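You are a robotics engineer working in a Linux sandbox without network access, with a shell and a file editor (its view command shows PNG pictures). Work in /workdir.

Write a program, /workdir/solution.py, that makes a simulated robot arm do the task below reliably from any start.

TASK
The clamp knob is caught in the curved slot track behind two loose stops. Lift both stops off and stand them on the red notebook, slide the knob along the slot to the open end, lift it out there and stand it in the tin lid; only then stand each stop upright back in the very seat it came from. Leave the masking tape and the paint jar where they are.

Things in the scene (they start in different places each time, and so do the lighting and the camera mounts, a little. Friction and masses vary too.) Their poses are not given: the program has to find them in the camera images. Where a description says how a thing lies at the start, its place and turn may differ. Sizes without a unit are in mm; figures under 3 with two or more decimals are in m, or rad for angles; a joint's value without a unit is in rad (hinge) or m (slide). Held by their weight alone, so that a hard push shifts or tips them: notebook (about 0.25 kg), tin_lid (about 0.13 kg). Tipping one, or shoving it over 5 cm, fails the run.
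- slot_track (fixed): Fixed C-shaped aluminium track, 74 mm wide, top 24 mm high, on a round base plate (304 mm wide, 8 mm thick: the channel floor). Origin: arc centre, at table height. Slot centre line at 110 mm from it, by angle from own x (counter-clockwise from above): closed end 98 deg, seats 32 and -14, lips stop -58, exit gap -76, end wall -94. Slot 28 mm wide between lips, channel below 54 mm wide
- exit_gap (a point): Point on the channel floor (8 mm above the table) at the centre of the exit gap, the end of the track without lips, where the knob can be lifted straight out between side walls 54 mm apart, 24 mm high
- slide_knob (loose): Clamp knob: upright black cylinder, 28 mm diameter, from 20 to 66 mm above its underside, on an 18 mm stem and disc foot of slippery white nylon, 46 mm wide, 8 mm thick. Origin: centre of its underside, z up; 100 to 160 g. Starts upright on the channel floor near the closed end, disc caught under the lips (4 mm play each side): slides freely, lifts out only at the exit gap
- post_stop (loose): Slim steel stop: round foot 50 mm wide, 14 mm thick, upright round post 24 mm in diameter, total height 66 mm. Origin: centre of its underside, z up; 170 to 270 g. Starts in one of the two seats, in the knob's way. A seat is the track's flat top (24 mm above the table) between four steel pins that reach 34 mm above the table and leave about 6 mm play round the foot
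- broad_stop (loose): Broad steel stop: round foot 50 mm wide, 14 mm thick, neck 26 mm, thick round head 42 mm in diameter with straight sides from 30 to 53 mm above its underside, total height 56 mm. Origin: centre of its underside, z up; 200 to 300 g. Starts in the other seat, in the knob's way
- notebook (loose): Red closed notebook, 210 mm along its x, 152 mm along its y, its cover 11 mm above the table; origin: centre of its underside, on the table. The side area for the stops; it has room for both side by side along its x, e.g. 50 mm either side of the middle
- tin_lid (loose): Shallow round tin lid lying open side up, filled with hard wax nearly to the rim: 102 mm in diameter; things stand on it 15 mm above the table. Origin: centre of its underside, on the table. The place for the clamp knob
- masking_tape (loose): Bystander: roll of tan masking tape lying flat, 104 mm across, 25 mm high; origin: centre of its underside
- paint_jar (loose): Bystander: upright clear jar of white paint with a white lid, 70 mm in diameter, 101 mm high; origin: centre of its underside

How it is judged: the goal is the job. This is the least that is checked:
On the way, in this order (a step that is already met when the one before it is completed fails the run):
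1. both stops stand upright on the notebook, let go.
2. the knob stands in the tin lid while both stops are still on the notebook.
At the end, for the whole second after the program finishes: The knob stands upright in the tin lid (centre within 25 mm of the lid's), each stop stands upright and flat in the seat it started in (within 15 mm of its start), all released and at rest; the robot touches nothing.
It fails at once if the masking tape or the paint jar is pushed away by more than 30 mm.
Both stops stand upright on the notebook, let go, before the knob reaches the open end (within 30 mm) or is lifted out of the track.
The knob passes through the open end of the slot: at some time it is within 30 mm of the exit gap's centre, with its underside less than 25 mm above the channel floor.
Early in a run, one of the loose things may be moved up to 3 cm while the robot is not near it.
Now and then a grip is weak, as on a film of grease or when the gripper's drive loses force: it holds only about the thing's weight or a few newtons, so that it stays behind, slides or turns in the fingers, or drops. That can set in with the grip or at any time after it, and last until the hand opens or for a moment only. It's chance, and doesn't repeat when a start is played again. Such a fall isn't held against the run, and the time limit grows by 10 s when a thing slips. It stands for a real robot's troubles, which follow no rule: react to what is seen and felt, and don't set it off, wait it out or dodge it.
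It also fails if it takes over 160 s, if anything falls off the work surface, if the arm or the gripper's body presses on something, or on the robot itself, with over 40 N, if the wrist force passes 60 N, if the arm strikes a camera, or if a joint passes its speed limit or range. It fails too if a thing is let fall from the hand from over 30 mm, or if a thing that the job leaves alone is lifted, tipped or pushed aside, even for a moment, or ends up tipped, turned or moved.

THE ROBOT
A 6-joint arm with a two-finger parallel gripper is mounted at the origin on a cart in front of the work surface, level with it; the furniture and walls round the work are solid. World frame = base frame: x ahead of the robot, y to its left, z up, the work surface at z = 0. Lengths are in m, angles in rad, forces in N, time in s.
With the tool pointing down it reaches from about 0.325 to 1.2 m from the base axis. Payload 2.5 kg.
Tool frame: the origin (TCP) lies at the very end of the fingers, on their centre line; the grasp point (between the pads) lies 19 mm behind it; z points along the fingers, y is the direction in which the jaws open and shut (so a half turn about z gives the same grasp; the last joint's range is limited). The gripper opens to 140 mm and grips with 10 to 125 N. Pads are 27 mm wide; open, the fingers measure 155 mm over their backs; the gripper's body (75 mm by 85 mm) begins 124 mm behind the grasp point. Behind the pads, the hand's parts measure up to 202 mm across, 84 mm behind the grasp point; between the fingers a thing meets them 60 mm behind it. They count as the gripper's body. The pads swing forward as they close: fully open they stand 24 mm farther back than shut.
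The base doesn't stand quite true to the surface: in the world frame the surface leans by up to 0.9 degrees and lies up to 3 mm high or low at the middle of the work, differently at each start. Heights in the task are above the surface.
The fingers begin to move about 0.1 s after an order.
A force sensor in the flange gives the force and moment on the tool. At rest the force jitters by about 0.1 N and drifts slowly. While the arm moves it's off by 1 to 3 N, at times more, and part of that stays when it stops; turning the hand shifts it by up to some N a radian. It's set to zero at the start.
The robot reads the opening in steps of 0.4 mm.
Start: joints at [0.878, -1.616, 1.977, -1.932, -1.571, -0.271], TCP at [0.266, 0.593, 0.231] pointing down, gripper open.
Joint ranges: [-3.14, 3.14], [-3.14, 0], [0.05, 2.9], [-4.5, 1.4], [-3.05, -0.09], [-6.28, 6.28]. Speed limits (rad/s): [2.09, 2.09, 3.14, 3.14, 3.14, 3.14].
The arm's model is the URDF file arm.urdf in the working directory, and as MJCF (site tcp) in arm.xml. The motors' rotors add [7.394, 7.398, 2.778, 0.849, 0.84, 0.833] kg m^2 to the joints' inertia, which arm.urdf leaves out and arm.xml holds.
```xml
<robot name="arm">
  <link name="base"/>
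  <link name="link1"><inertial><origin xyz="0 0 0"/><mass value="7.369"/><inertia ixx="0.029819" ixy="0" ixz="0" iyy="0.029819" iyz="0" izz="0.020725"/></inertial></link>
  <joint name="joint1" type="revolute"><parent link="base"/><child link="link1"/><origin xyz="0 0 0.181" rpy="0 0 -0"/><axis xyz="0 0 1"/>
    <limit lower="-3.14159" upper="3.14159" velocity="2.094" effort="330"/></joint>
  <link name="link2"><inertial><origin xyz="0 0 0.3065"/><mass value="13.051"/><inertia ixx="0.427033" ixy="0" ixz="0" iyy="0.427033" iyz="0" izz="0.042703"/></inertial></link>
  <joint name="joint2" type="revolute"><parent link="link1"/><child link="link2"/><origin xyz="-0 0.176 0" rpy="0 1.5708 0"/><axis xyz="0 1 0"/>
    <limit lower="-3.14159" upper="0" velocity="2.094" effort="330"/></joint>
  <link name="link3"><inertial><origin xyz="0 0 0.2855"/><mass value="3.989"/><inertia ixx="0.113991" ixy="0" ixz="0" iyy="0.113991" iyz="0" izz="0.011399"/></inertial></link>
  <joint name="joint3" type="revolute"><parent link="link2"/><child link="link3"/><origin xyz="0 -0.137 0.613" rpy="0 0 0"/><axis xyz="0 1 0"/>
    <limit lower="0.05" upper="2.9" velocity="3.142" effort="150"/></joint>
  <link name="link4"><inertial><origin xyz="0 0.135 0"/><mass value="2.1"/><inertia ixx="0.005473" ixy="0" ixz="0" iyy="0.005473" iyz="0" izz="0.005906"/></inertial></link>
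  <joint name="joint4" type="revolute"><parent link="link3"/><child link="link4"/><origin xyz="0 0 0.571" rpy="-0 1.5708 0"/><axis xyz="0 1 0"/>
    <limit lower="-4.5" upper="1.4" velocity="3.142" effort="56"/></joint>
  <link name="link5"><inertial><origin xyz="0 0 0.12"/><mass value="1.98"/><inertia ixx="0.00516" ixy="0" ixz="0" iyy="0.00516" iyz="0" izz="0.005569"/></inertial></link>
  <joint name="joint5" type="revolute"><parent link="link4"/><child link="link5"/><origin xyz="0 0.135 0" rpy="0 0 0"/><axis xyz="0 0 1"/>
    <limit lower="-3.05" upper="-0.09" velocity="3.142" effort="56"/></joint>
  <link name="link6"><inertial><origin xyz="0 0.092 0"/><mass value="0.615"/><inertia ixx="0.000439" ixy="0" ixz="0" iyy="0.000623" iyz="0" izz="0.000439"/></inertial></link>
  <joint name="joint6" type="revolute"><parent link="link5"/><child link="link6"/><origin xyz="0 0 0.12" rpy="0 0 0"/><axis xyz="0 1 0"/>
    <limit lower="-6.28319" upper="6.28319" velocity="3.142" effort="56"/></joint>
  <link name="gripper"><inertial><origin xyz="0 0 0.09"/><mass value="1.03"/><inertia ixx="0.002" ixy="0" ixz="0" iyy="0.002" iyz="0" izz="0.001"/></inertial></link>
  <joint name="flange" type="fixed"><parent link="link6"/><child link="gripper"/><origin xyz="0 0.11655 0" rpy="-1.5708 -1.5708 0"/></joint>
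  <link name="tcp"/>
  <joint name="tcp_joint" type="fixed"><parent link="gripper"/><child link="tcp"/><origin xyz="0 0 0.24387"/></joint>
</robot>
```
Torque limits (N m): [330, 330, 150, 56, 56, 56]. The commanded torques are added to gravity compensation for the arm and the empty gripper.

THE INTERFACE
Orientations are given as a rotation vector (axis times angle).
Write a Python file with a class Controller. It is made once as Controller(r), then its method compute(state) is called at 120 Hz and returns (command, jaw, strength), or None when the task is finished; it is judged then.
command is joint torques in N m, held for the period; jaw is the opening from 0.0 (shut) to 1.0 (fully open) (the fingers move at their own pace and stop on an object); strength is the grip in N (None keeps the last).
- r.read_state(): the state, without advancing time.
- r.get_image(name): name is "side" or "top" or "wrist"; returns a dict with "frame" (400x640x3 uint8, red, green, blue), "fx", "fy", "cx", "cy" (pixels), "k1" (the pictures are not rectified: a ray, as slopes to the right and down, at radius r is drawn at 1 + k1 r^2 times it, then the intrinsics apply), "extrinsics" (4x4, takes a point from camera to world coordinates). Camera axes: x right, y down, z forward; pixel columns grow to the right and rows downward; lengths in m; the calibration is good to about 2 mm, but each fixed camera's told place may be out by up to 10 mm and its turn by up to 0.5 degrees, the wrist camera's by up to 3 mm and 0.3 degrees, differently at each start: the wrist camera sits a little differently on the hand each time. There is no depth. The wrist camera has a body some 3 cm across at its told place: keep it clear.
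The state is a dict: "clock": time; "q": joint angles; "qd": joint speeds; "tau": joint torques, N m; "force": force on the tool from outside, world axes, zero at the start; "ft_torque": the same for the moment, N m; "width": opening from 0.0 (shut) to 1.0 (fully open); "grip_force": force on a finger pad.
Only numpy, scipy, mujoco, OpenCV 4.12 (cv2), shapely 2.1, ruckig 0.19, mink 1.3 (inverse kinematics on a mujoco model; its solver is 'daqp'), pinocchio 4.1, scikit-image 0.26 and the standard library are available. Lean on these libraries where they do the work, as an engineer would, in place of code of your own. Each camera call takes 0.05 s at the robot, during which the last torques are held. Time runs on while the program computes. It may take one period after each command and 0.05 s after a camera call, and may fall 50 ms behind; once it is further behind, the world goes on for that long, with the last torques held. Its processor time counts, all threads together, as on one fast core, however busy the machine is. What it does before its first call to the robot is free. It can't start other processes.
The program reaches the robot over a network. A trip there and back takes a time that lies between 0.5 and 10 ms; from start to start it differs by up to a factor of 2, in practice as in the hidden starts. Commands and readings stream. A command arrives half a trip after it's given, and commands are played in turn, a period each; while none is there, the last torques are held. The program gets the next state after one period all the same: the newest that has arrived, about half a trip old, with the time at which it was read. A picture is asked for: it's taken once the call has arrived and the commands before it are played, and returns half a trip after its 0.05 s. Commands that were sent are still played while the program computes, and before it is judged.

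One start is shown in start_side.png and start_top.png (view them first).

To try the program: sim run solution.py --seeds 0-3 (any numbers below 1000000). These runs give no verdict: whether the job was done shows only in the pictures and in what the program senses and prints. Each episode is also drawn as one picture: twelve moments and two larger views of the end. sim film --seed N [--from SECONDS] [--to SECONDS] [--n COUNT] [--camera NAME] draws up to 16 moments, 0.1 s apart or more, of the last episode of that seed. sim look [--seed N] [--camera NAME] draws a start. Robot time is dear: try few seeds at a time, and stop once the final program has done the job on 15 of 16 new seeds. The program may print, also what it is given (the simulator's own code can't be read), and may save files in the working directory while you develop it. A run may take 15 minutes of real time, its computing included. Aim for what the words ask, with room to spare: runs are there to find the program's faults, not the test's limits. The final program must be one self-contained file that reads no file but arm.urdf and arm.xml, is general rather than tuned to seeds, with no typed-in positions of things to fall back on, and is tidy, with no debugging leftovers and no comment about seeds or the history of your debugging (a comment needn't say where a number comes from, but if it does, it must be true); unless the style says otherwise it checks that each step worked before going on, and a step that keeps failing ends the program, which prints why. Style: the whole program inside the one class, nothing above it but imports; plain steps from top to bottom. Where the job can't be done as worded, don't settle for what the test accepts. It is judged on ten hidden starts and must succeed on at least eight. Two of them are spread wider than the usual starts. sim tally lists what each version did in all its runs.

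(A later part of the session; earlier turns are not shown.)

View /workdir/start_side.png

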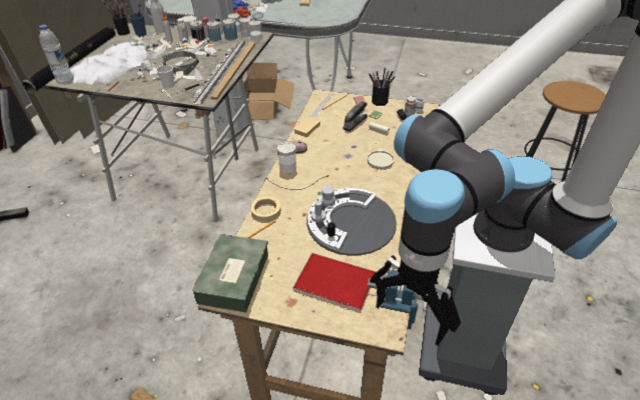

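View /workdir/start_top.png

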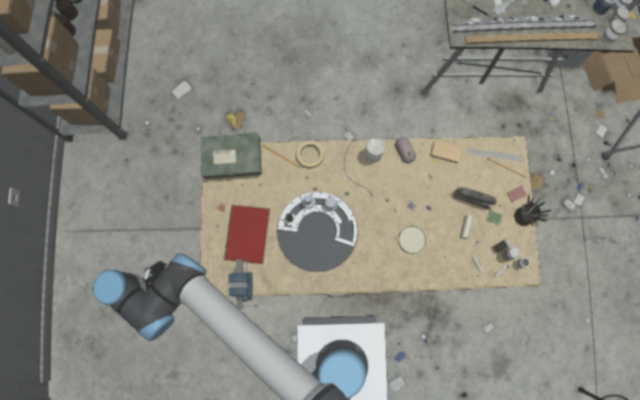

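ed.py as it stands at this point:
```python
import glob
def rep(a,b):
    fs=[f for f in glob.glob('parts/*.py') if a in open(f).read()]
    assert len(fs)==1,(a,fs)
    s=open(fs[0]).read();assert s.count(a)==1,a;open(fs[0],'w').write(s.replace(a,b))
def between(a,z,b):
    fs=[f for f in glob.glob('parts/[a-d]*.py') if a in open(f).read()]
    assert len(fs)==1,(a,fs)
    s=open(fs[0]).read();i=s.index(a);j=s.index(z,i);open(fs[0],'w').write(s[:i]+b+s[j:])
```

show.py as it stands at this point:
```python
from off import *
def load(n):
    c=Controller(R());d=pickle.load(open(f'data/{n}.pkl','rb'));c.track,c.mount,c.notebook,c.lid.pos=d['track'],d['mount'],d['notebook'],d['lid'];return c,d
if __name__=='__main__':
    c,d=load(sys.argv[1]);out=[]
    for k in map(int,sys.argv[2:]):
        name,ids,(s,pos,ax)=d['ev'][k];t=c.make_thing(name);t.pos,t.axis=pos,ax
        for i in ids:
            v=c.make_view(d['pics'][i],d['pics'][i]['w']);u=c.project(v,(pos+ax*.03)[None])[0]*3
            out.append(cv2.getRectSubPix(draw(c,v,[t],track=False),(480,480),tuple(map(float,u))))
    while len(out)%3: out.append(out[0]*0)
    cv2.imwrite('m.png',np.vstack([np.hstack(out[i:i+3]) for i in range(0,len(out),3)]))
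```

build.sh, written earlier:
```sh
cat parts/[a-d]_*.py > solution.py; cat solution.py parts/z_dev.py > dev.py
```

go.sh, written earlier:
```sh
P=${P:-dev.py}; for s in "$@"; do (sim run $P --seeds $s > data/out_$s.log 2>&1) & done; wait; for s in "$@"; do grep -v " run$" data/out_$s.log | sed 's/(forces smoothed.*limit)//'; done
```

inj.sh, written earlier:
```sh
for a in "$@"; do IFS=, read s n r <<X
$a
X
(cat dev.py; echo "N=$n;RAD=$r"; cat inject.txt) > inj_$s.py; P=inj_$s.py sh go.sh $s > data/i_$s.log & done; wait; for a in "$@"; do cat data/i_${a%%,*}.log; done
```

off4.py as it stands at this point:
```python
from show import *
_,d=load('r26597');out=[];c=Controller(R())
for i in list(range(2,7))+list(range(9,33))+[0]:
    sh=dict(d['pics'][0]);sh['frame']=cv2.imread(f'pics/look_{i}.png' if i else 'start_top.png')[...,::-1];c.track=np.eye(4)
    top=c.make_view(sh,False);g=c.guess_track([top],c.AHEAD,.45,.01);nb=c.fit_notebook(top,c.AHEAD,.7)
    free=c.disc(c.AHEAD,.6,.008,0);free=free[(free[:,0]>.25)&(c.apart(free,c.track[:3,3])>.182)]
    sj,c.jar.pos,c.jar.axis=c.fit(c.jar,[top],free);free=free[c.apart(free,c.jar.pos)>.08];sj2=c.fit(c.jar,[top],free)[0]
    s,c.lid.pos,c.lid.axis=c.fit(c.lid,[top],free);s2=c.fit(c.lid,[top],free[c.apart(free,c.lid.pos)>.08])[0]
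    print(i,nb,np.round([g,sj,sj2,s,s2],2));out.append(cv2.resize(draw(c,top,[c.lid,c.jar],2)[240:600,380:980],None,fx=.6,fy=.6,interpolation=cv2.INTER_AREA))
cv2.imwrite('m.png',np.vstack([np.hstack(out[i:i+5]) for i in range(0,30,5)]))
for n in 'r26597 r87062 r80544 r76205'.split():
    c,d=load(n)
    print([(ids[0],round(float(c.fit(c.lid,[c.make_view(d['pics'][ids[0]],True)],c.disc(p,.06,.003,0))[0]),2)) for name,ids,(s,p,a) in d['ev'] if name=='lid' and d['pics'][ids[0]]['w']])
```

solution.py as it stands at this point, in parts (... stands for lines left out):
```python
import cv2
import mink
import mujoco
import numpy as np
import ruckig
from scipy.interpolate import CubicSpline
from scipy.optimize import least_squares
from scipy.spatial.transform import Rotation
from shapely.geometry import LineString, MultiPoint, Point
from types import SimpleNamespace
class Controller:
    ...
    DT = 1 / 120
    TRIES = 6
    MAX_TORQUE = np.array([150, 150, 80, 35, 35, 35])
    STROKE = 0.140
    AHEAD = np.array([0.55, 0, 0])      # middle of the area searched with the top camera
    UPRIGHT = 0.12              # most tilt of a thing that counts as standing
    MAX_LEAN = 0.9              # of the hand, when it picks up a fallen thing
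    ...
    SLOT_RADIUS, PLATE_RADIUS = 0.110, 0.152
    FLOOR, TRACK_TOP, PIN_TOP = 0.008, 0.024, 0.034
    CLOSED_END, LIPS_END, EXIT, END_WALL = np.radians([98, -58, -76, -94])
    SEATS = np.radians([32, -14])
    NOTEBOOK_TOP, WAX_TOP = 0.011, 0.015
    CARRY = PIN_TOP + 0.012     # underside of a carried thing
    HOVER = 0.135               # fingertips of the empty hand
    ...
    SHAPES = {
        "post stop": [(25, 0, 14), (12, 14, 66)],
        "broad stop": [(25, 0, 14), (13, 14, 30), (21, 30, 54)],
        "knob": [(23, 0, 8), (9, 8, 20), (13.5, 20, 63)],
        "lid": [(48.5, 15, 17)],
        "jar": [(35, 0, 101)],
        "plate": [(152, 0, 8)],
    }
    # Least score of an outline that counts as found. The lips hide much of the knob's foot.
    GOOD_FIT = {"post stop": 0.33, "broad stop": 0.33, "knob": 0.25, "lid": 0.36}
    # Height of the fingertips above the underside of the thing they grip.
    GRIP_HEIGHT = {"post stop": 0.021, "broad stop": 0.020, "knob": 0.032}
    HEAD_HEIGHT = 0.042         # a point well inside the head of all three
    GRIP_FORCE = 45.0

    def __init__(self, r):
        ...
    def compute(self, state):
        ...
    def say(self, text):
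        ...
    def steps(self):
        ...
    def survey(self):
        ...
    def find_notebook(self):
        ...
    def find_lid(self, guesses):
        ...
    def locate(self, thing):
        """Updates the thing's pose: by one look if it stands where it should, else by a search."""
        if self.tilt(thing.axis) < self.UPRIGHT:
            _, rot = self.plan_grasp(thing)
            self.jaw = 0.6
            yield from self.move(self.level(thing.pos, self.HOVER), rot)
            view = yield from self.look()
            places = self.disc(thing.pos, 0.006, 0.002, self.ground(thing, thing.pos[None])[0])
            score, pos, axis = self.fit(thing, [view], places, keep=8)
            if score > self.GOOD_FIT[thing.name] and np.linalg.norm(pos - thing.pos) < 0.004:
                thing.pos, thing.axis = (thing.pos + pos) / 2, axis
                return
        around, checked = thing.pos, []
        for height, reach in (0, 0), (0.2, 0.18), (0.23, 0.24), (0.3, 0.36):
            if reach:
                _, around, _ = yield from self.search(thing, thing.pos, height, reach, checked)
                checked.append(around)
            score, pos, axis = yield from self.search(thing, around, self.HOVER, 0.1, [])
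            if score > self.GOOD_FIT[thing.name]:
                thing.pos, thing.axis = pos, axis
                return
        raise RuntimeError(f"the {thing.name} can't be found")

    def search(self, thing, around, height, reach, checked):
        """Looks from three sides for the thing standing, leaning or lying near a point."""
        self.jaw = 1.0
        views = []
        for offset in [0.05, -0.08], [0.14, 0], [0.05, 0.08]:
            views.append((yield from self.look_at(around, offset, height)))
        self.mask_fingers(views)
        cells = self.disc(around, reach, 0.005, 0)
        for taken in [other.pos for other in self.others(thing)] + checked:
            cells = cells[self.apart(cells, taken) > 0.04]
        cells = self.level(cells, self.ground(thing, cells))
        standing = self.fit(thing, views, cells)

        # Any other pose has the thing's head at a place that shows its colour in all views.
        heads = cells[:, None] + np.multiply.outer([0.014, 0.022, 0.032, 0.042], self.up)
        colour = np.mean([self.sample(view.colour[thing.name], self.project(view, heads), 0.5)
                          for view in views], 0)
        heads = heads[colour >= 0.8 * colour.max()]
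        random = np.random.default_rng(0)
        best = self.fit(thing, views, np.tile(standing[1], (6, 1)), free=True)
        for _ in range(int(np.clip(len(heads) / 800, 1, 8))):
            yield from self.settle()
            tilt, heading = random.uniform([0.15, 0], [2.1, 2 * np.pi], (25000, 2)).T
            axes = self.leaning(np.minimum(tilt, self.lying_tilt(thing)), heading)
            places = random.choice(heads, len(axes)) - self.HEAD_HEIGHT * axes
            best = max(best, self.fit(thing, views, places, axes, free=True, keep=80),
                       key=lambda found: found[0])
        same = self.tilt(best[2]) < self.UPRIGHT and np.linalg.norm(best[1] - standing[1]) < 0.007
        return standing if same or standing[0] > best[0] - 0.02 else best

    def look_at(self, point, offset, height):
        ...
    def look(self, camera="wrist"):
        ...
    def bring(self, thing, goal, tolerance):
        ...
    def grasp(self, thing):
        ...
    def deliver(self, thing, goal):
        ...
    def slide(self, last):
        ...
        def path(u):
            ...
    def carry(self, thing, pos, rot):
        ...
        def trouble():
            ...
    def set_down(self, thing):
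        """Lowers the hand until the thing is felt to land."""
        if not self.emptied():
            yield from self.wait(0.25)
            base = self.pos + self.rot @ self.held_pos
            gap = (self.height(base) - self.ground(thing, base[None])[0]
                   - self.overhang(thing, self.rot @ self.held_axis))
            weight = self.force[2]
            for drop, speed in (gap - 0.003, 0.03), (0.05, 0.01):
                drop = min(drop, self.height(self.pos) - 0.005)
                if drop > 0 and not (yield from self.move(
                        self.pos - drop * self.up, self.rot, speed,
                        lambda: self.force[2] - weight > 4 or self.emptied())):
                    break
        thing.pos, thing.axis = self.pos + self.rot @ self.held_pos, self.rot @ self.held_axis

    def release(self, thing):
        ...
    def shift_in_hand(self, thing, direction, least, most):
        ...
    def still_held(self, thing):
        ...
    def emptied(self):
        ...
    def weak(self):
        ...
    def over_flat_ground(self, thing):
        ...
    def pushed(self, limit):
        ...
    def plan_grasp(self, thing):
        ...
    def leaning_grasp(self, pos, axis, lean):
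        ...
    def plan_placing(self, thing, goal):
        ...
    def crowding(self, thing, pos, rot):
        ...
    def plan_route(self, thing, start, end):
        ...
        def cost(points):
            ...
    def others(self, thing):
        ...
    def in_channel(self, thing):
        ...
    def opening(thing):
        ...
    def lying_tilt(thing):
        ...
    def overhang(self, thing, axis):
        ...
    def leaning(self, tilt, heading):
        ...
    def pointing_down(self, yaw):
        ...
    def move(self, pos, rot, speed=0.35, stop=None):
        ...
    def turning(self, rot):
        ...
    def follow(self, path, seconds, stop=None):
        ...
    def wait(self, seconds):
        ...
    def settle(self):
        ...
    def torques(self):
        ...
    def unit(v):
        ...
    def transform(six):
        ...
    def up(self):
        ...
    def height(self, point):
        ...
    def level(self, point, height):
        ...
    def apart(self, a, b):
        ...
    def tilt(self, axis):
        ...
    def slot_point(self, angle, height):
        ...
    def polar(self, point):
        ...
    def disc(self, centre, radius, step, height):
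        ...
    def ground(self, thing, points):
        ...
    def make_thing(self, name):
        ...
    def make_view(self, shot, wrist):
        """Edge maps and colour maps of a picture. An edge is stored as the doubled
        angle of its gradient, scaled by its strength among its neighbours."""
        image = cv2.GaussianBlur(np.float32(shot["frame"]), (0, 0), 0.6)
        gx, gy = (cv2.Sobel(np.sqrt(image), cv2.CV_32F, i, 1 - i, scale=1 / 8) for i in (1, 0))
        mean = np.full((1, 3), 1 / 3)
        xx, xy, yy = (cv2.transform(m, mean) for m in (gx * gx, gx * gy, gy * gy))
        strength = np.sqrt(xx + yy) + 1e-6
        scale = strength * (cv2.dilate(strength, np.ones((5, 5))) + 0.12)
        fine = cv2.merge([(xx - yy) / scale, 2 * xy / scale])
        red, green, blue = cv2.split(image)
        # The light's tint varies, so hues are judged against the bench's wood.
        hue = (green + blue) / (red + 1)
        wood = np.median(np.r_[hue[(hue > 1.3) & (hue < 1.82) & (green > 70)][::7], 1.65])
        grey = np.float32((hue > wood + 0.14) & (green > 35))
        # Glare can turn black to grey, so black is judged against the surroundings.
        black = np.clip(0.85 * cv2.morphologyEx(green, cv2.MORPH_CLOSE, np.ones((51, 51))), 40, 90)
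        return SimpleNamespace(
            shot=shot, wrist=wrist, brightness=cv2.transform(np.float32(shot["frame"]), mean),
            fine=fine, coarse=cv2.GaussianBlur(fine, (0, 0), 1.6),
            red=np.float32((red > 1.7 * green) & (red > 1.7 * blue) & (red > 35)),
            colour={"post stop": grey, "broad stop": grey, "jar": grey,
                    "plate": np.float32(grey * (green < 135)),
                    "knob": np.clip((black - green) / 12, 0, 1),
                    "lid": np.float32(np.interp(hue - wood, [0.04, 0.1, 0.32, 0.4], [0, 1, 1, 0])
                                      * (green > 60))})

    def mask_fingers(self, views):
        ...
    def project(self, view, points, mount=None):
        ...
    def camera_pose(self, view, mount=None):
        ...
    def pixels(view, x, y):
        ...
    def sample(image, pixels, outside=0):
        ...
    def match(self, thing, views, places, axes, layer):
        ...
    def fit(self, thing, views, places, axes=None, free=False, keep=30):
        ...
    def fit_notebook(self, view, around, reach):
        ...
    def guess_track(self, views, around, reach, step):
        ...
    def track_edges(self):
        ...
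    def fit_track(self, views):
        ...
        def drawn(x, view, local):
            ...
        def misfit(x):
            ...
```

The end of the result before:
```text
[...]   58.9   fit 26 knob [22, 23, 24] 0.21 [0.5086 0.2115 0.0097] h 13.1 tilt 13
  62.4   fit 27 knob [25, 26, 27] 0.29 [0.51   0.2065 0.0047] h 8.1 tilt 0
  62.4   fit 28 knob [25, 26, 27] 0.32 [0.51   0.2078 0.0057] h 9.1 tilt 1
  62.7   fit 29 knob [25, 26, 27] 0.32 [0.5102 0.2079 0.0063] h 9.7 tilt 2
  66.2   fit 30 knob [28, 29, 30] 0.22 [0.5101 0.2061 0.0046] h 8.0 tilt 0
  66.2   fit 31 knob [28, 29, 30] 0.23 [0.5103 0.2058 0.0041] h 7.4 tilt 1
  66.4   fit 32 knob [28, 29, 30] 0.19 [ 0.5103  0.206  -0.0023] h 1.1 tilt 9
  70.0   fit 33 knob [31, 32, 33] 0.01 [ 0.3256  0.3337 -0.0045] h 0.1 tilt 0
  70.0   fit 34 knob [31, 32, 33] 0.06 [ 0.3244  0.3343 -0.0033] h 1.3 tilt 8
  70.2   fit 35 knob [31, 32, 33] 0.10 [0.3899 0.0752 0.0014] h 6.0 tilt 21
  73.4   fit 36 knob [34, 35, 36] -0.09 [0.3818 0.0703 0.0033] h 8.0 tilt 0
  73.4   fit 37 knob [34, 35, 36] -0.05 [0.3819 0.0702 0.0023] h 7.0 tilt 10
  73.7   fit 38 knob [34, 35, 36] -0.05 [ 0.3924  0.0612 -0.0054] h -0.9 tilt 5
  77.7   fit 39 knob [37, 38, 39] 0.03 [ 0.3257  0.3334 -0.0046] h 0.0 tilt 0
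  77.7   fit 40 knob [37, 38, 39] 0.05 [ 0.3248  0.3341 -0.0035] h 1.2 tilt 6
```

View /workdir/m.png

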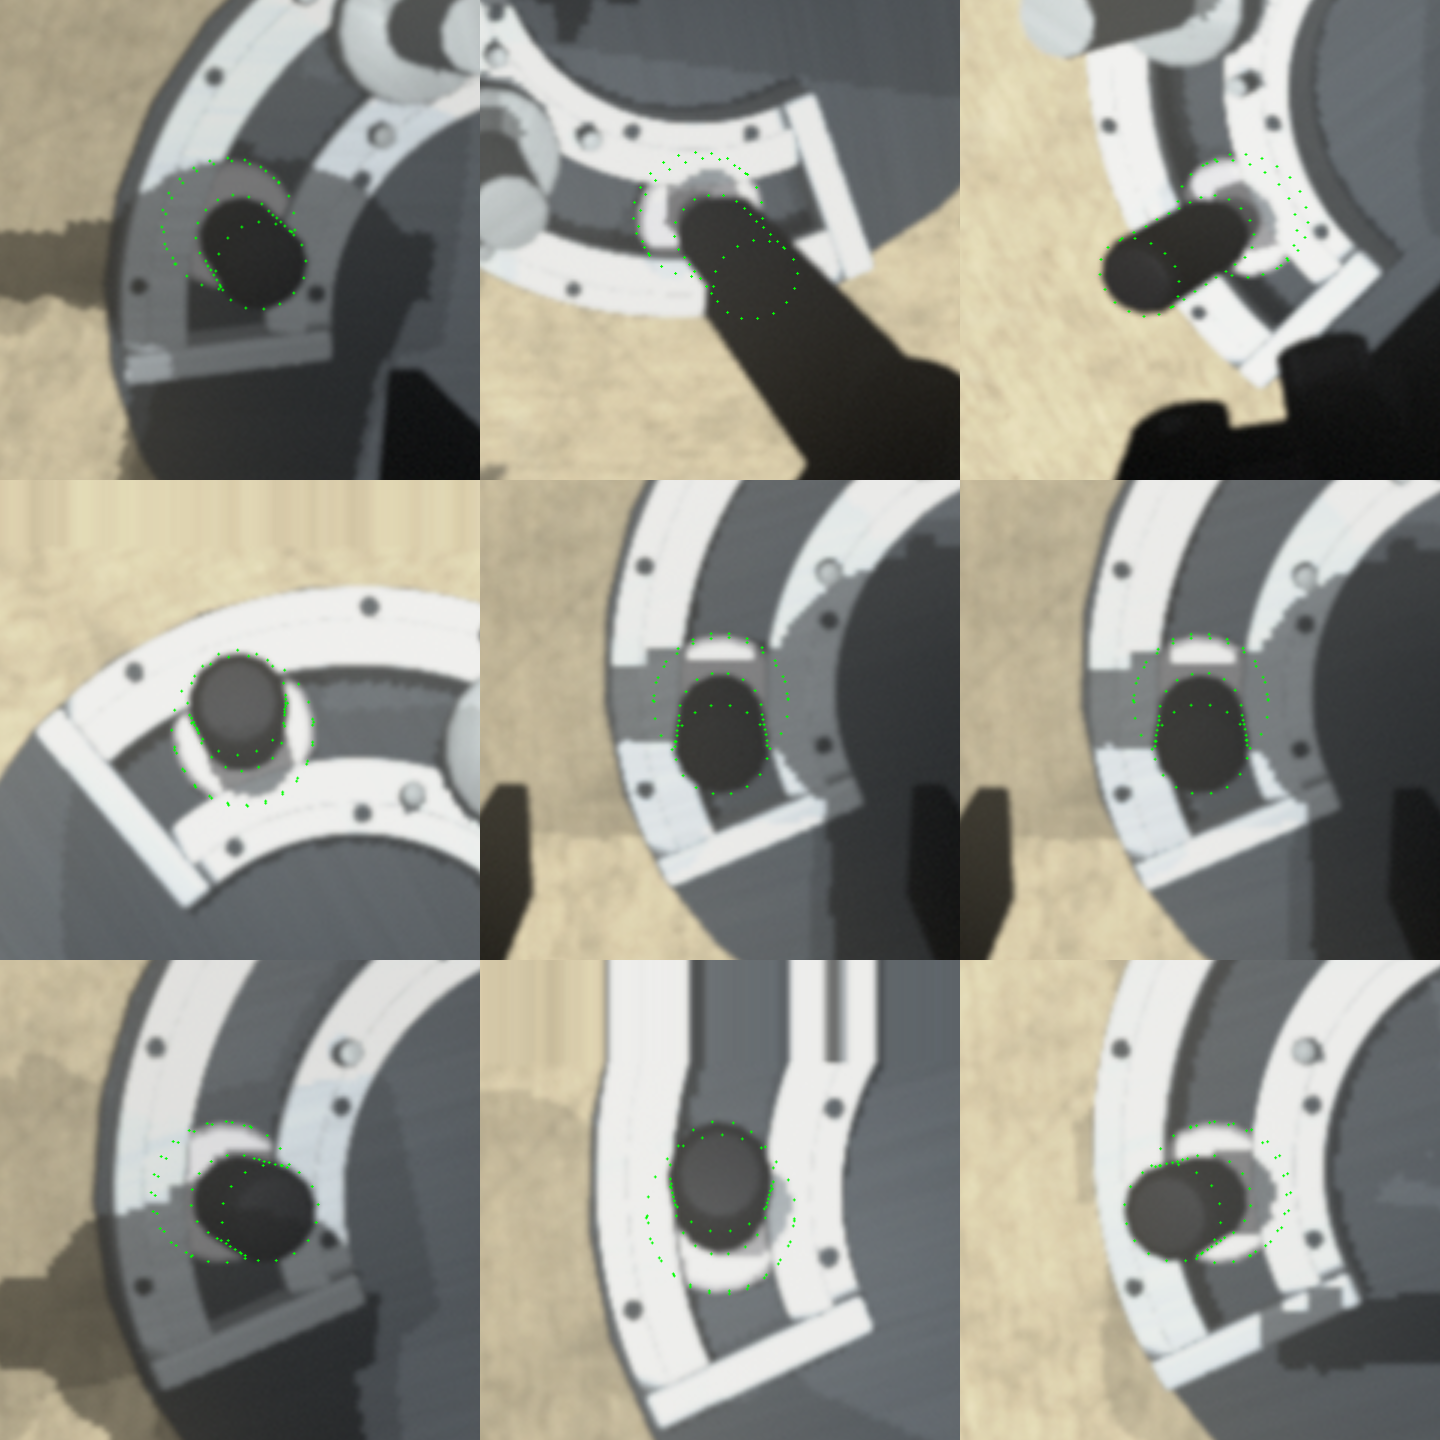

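```bash
cd /workdir; python - <<'E'
from ed import *
rep('''        black = np.clip(0.85 * cv2.morphologyEx(green, cv2.MORPH_CLOSE, np.ones((51, 51))), 40, 90)
''','''        around = cv2.morphologyEx(green, cv2.MORPH_CLOSE, np.ones((51, 51)))
        black = np.clip(0.9 * around, 40, 65 + 0.3 * around)
''')
rep('"knob": 0.25','"knob": 0.22')
rep('''            for drop, speed in (gap - 0.003, 0.03), (0.05, 0.01):
''','''            # A weak grip slides on the thing instead of passing on the touch.
            for drop, speed in (gap - 0.003, 0.03), (0.006 if self.weak() else 0.05, 0.01):
''')
rep('''        thing.pos, thing.axis = self.pos + self.rot @ self.held_pos, self.rot @ self.held_axis
''','''        base, thing.axis = self.pos + self.rot @ self.held_pos, self.rot @ self.held_axis
        thing.pos = self.level(base, self.rest_height(thing))

    def rest_height(self, thing):
        """Height of the held thing's origin once it rests on what is below it."""
        base = self.pos + self.rot @ self.held_pos
        return self.ground(thing, base[None])[0] + self.overhang(thing, self.rot @ self.held_axis)
''')
rep('''            base = self.pos + self.rot @ self.held_pos
            gap = (self.height(base) - self.ground(thing, base[None])[0]
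                   - self.overhang(thing, self.rot @ self.held_axis))
''','''            gap = self.height(self.pos + self.rot @ self.held_pos) - self.rest_height(thing)
''')
rep('''            if score > self.GOOD_FIT[thing.name]:
                thing.pos, thing.axis = pos, axis''','''            # A fainter fit will do if the wide and the close search agree on it.
            agreed = reach > 0 and np.linalg.norm(pos - around) < 0.004
            if score > self.GOOD_FIT[thing.name] - 0.05 * agreed:
                thing.pos, thing.axis = pos, axis''')
rep("[0.14, 0], [0.05, 0.08]","[0.12, 0], [0.05, 0.08]")
E
sh build.sh; cat > off5.py <<'E'
from show import *
import os
for f in sorted(glob.glob('data/r*.pkl')):
    n=f[5:-4];c,d=load(n);mk=lambda i:c.make_view(d['pics'][i],True);V=[mk(i) for i in (1,2,3,4)]
    c.unmasked=cv2.erode(np.float32(np.max([v.brightness for v in V],0)>70),np.ones((7,7)));c.mask_fingers(V)
    g=c.disc(c.track[:3,3],.22,.005,0);g=c.level(g,c.ground(c.knob,g));r=c.fit(c.knob,V,g);r2=c.fit(c.knob,V,g[c.apart(g,r[1])>.03])[0]
    rest=[]
    for name,ids,(s,p,a) in [e for e in d['ev'] if e[0]=='knob'][1:7]:
        rest.append(c.fit(c.knob,[mk(i) for i in ids],p[None],a[None])[0])
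    L=d['log'];w=((L[:,8]>0.5)&(L[:,8]<22)).sum()
    st=[e[2][0] for e in d['ev'] if 'stop' in e[0] and len(e[1])==1]
    print(n,np.round([r[0],r2],2),np.round(rest,2),'mask %.2f'%c.unmasked.mean(),'weak',w,'minstop %.2f'%min(st),'err %.4f'%abs(L[:,9:15]).max())
E
python off5.py; grep -h "inhand.*slip" data/r*.txt | awk '{print $3,$NF}' | sort | uniq -c | sort -k2,2 -k3,3n | awk '{printf "%s:%s x%s  ",$2,$3,$1}'
```

```text
r13184 [0.3 0.1] [0.37 0.38 0.39 0.38 0.39 0.27] mask 0.85 weak 329 minstop 0.49 err 0.0017
r18532 [0.4  0.09] [0.4  0.41 0.48 0.51] mask 0.83 weak 10 minstop 0.44 err 0.0018
r1980 [0.41 0.05] [0.42 0.42 0.52 0.5 ] mask 0.86 weak 10 minstop 0.43 err 0.0020
r21088 [0.36 0.05] [0.35 0.34 0.53 0.53] mask 0.85 weak 11 minstop 0.38 err 0.0028
r23475 [0.24 0.08] [0.36 0.36 0.58 0.59] mask 0.86 weak 10 minstop 0.39 err 0.0017
r24456 [0.31 0.08] [] mask 0.85 weak 15 minstop -0.30 err 0.0024
r2498 [0.42 0.09] [] mask 0.84 weak 19 minstop -0.31 err 0.0018
r26597 [0.31 0.1 ] [0.35 0.34 0.49 0.59 0.34 0.49] mask 0.85 weak 22 minstop 0.45 err 0.0017
r3292 [0.34 0.13] [0.35 0.36 0.46 0.45] mask 0.86 weak 10 minstop 0.40 err 0.0022
r3655 [0.39 0.06] [0.37 0.38 0.51 0.51] mask 0.86 weak 11 minstop 0.41 err 0.0019
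r50457 [0.4  0.06] [0.67 0.66 0.68 0.67 0.39 0.39] mask 0.86 weak 822 minstop 0.46 err 0.0018
r51630 [0.37 0.09] [0.42 0.42 0.51 0.52] mask 0.84 weak 10 minstop 0.43 err 0.0021
r51979 [0.4  0.06] [0.34 0.34 0.48 0.48] mask 0.84 weak 10 minstop 0.44 err 0.0024
r52392 [0.63 0.02] [0.66 0.66 0.66 0.66 0.34 0.34] mask 0.85 weak 11 minstop 0.41 err 0.0017
r62333 [0.59 0.08] [0.65 0.64 0.68 0.66 0.42 0.42] mask 0.86 weak 18 minstop 0.45 err 0.0020
r76205 [0.28 0.08] [0.37 0.37 0.57 0.57 0.57] mask 0.84 weak 13 minstop 0.43 err 0.0018
r80133 [0.37 0.04] [] mask 0.83 weak 9 minstop -0.33 err 0.0021
r80544 [0.4  0.07] [0.38 0.39 0.43 0.55 0.38 0.51] mask 0.84 weak 6 minstop 0.46 err 0.0018
r87062 [0.36 0.1 ] [0.35 0.36 0.57] mask 0.85 weak 6 minstop 0.48 err 0.0017
r9469 [0.36 0.11] [0.4  0.37 0.02 0.1  0.12 0.55] mask 0.85 weak 23 minstop 0.45 err 0.0017
r97935 [0.39 0.04] [0.38 0.38 0.61 0.6 ] mask 0.83 weak 10 minstop 0.48 err 0.0031
broad:-1.0 x1  broad:-0.5 x5  broad:0.0 x3  broad:0.5 x6  broad:1.0 x12  broad:1.5 x4  broad:2.0 x4  broad:3.0 x1  knob:-4.0 x2  knob:-2.5 x2  knob:-0.5 x4  knob:0.0 x4  knob:0.5 x5  knob:1.0 x2  knob:1.5 x3  knob:2.0 x3  knob:2.5 x4  knob:3.0 x2  knob:3.5 x5  knob:4.0 x1  knob:4.5 x1  knob:5.0 x1  knob:5.5 x2  knob:12.0 x1  post:-1.5 x1  post:-1.0 x1  post:-0.5 x3  post:0.0 x6  post:0.5 x16  post:1.0 x5  post:1.5 x4  post:3.0 x1
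```

```bash
cd /workdir; cat > grease.txt <<'E'

Logged=Controller
class Controller(Logged):
    # development only: from RAD seconds into delivery N the pads barely touch, while the readings look normal
    n=0;t0=None;on=False
    def deliver(s,*a):
        s.n+=1
        if s.n==N: s.t0=s.state['clock']+RAD;s.on=True;s.say('INJECT')
        yield from super().deliver(*a);s.on=False
    def bring(s,*a):
        yield from super().bring(*a)
        if s.t0: raise RuntimeError('TEST OVER, recovered')
    def compute(s,st):
        on=s.on and st['clock']>s.t0 and (N!=3 or st['clock']<s.t0+.5)
        if s.on: st=dict(st,grip_force=44.)
        out=super().compute(st)
        if out and on and s.on: return out[0],(s.held_width+.003)/.14,out[2]
        return out
E
sed 's/inject.txt/grease.txt/' inj.sh > gr.sh; sh gr.sh 40,1,0 41,2,0 103,3,2.0 42,1,1.5
n0=$(ls pics/look_* | wc -l); for s in $(seq 200 247); do sim look --seed $s --camera top; done >/dev/null; python -c "
import cv2,numpy as np
ims=[cv2.imread(f'pics/look_{i}.png')[120:310,190:490] for i in range($n0+1,$n0+49)]
cv2.imwrite('m.png',np.vstack([np.hstack(ims[i:i+6]) for i in range(0,48,6)]))"
```

View /workdir/m.png

```text
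seed 40: ran (34.36 s, 0.54 s of it while the program computed)
  peaks : {'wrist_N': 6.88, 'joint_speed': 0.66}
  printed:
      15.3 s  INJECT
      16.4 s  the broad stop slipped in the fingers
      21.7 s  the broad stop is 227 mm from its goal and leans 0 deg
      33.0 s  giving up: TEST OVER, recovered
    data/r69999
seed 40 drawn, picture: /workdir/pics/film_30_40.png
seed 41: ran (50.08 s, 0.57 s of it while the program computed)
  peaks : {'wrist_N': 9.06, 'joint_speed': 0.67}
  printed:
      29.2 s  INJECT
      30.3 s  the broad stop slipped in the fingers
      36.2 s  the broad stop is 382 mm from its goal and leans 0 deg
      48.7 s  giving up: TEST OVER, recovered
    data/r78264
seed 41 drawn, picture: /workdir/pics/film_32_41.png
seed 103: ran (83.75 s, 0.68 s of it while the program computed)
  peaks : {'wrist_N': 14.03, 'joint_speed': 0.65}
  printed:
      42.6 s  both stops stand on the notebook
      50.5 s  INJECT
      57.7 s  the knob slipped in the fingers
      67.7 s  the knob is 448 mm from its goal and leans 0 deg
      82.4 s  giving up: TEST OVER, recovered
    data/r13184
seed 103 drawn, picture: /workdir/pics/film_31_103.png
seed 42: ran (69.96 s, 1.17 s of it while the program computed)
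  peaks : {'wrist_N': 9.59, 'joint_speed': 0.63}
  printed:
      15.5 s  INJECT
      36.5 s  the broad stop is 149 mm from its goal and leans 96 deg
      55.9 s  the broad stop is 354 mm from its goal and leans 0 deg
      68.6 s  giving up: TEST OVER, recovered
    data/r38588
seed 42 drawn, picture: /workdir/pics/film_33_42.png
```

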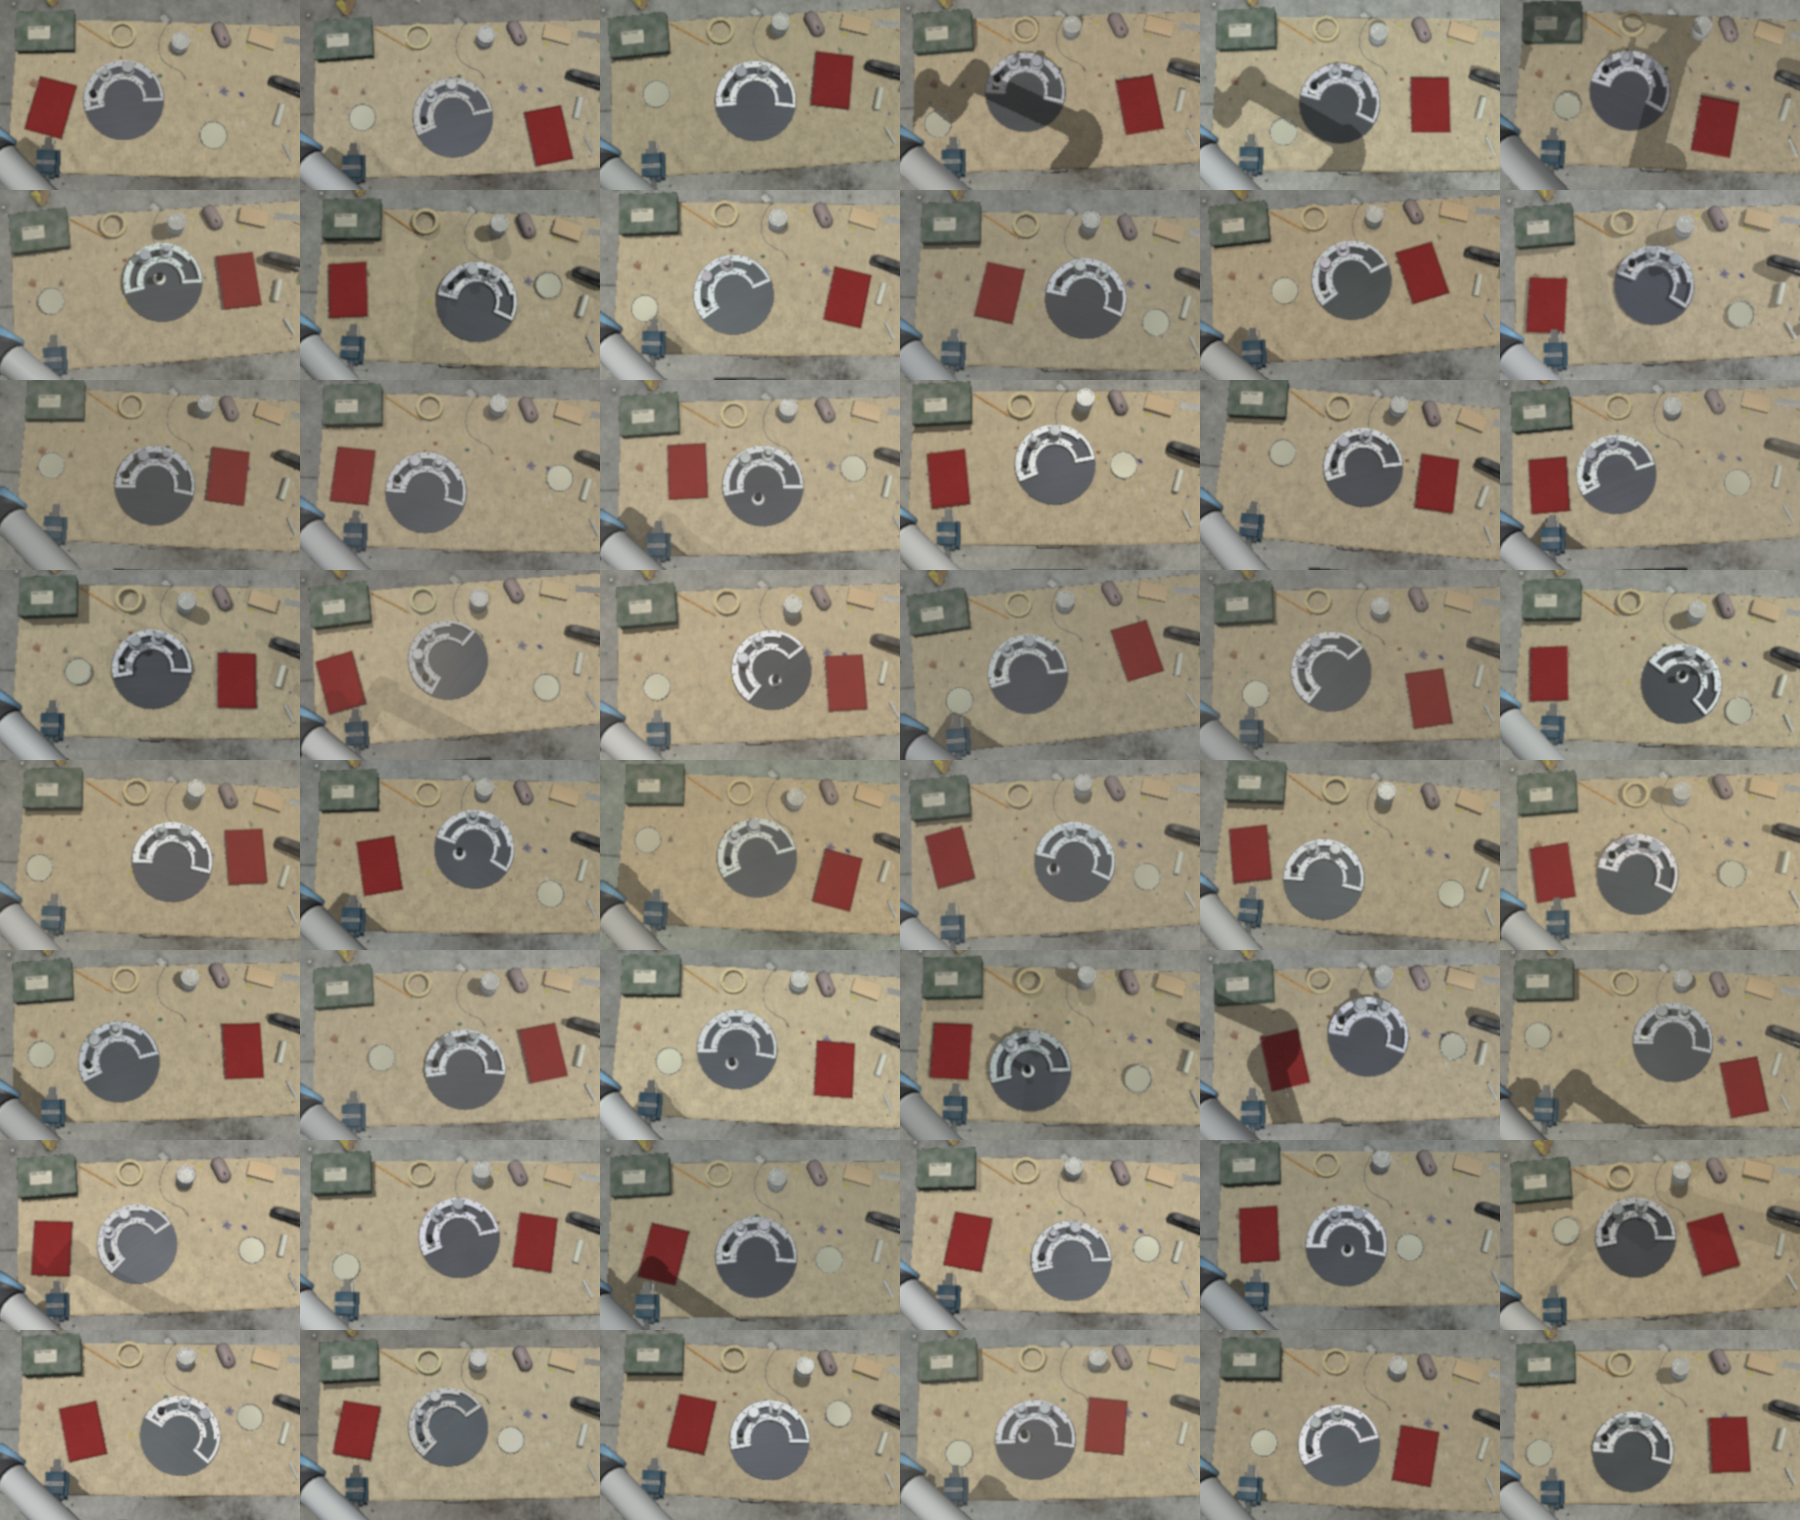

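```bash
cd /workdir; sed -e 's/list(range(2,7))+list(range(9,33))+\[0\]/range(33,81)/; s/print(i,nb/print(i+167,nb/; s/out\[i:i+5\]) for i in range(0,30,5)/out[i:i+6]) for i in range(0,48,6)/; s/fx=.6,fy=.6/fx=.5,fy=.5/; s/c.AHEAD,.6,.008/c.AHEAD,.55,.006/; /^for n in/,$d' off4.py > off6.py; python off6.py | paste - - -; sh go.sh 219 245 203 234
```

View /workdir/m.png

```text
200 True [0.52 0.5  0.33 0.5  0.27]	201 True [0.48 0.5  0.33 0.48 0.24]	202 True [0.59 0.43 0.34 0.51 0.27]
203 True [0.49 0.5  0.39 0.31 0.3 ]	204 True [0.47 0.5  0.3  0.39 0.28]	205 True [0.55 0.34 0.38 0.28 0.26]
206 True [0.58 0.4  0.29 0.42 0.33]	207 True [0.6  0.31 0.41 0.28 0.25]	208 True [0.51 0.49 0.34 0.56 0.3 ]
209 True [0.56 0.4  0.33 0.52 0.34]	210 True [0.57 0.54 0.33 0.51 0.28]	211 True [0.53 0.42 0.36 0.51 0.28]
212 True [0.55 0.39 0.33 0.43 0.32]	213 True [0.55 0.44 0.3  0.55 0.34]	214 True [0.58 0.51 0.28 0.5  0.34]
215 True [0.58 0.52 0.33 0.63 0.31]	216 True [0.56 0.38 0.3  0.49 0.26]	217 True [0.54 0.54 0.3  0.44 0.29]
218 True [0.54 0.46 0.34 0.5  0.25]	219 True [0.52 0.47 0.33 0.52 0.36]	220 True [0.44 0.42 0.31 0.54 0.35]
221 True [0.48 0.52 0.33 0.48 0.36]	222 True [0.54 0.44 0.31 0.55 0.36]	223 True [0.5  0.38 0.36 0.49 0.29]
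224 True [0.56 0.41 0.33 0.47 0.35]	225 True [0.51 0.52 0.33 0.47 0.24]	226 True [0.49 0.49 0.27 0.44 0.33]
227 True [0.56 0.39 0.28 0.49 0.36]	228 True [0.58 0.48 0.35 0.55 0.33]	229 True [0.55 0.48 0.33 0.5  0.32]
230 True [0.6  0.53 0.29 0.47 0.26]	231 True [0.53 0.45 0.3  0.46 0.34]	232 True [0.52 0.53 0.36 0.5  0.29]
233 True [0.61 0.47 0.34 0.57 0.27]	234 True [0.56 0.48 0.29 0.4  0.3 ]	235 True [0.47 0.51 0.32 0.45 0.31]
236 True [0.46 0.52 0.34 0.52 0.27]	237 True [0.58 0.39 0.31 0.54 0.31]	238 True [0.49 0.5  0.28 0.45 0.31]
239 True [0.52 0.41 0.34 0.51 0.25]	240 True [0.62 0.49 0.33 0.52 0.27]	241 True [0.59 0.46 0.32 0.53 0.29]
242 True [0.49 0.5  0.29 0.49 0.32]	243 True [0.53 0.47 0.36 0.53 0.26]	244 True [0.48 0.42 0.33 0.54 0.26]
245 True [0.56 0.51 0.33 0.49 0.35]	246 True [0.59 0.52 0.34 0.62 0.29]	247 True [0.54 0.41 0.29 0.46 0.3 ]
seed 219: ran (104.66 s, 0.53 s of it while the program computed)
  peaks : {'wrist_N': 9.1, 'joint_speed': 0.65}
  printed:
      41.2 s  both stops stand on the notebook
      52.6 s  the knob stuck or slipped in the slot
      55.0 s  the knob is 496 mm from its goal and leans 0 deg
      73.2 s  the knob stands in the lid
     103.3 s  done: both stops are back in their seats
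    data/r46216
seed 219 drawn, picture: /workdir/pics/film_35_219.png
seed 245: ran (117.68 s, 0.58 s of it while the program computed)
  peaks : {'wrist_N': 9.05, 'joint_speed': 0.67}
  printed:
      40.1 s  both stops stand on the notebook
      44.0 s  the knob is NOT in the slot as the task says: feeding it in to the closed end, to do the job from there
      87.8 s  the knob stands in the lid
     116.3 s  done: both stops are back in their seats
    data/r4343
seed 245 drawn, picture: /workdir/pics/film_36_245.png
seed 203: ran (101.77 s, 0.6 s of it while the program computed)
  peaks : {'wrist_N': 8.85, 'joint_speed': 0.64}
  printed:
      43.1 s  both stops stand on the notebook
      68.5 s  the knob stands in the lid
     100.4 s  done: both stops are back in their seats
    data/r35836
seed 203 drawn, picture: /workdir/pics/film_37_203.png
seed 234: ran (98.18 s, 0.53 s of it while the program computed)
  peaks : {'wrist_N': 8.54, 'joint_speed': 0.63}
  printed:
      42.7 s  both stops stand on the notebook
      66.3 s  the knob stands in the lid
      96.8 s  done: both stops are back in their seats
    data/r3103
seed 234 drawn, picture: /workdir/pics/film_34_234.png
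```

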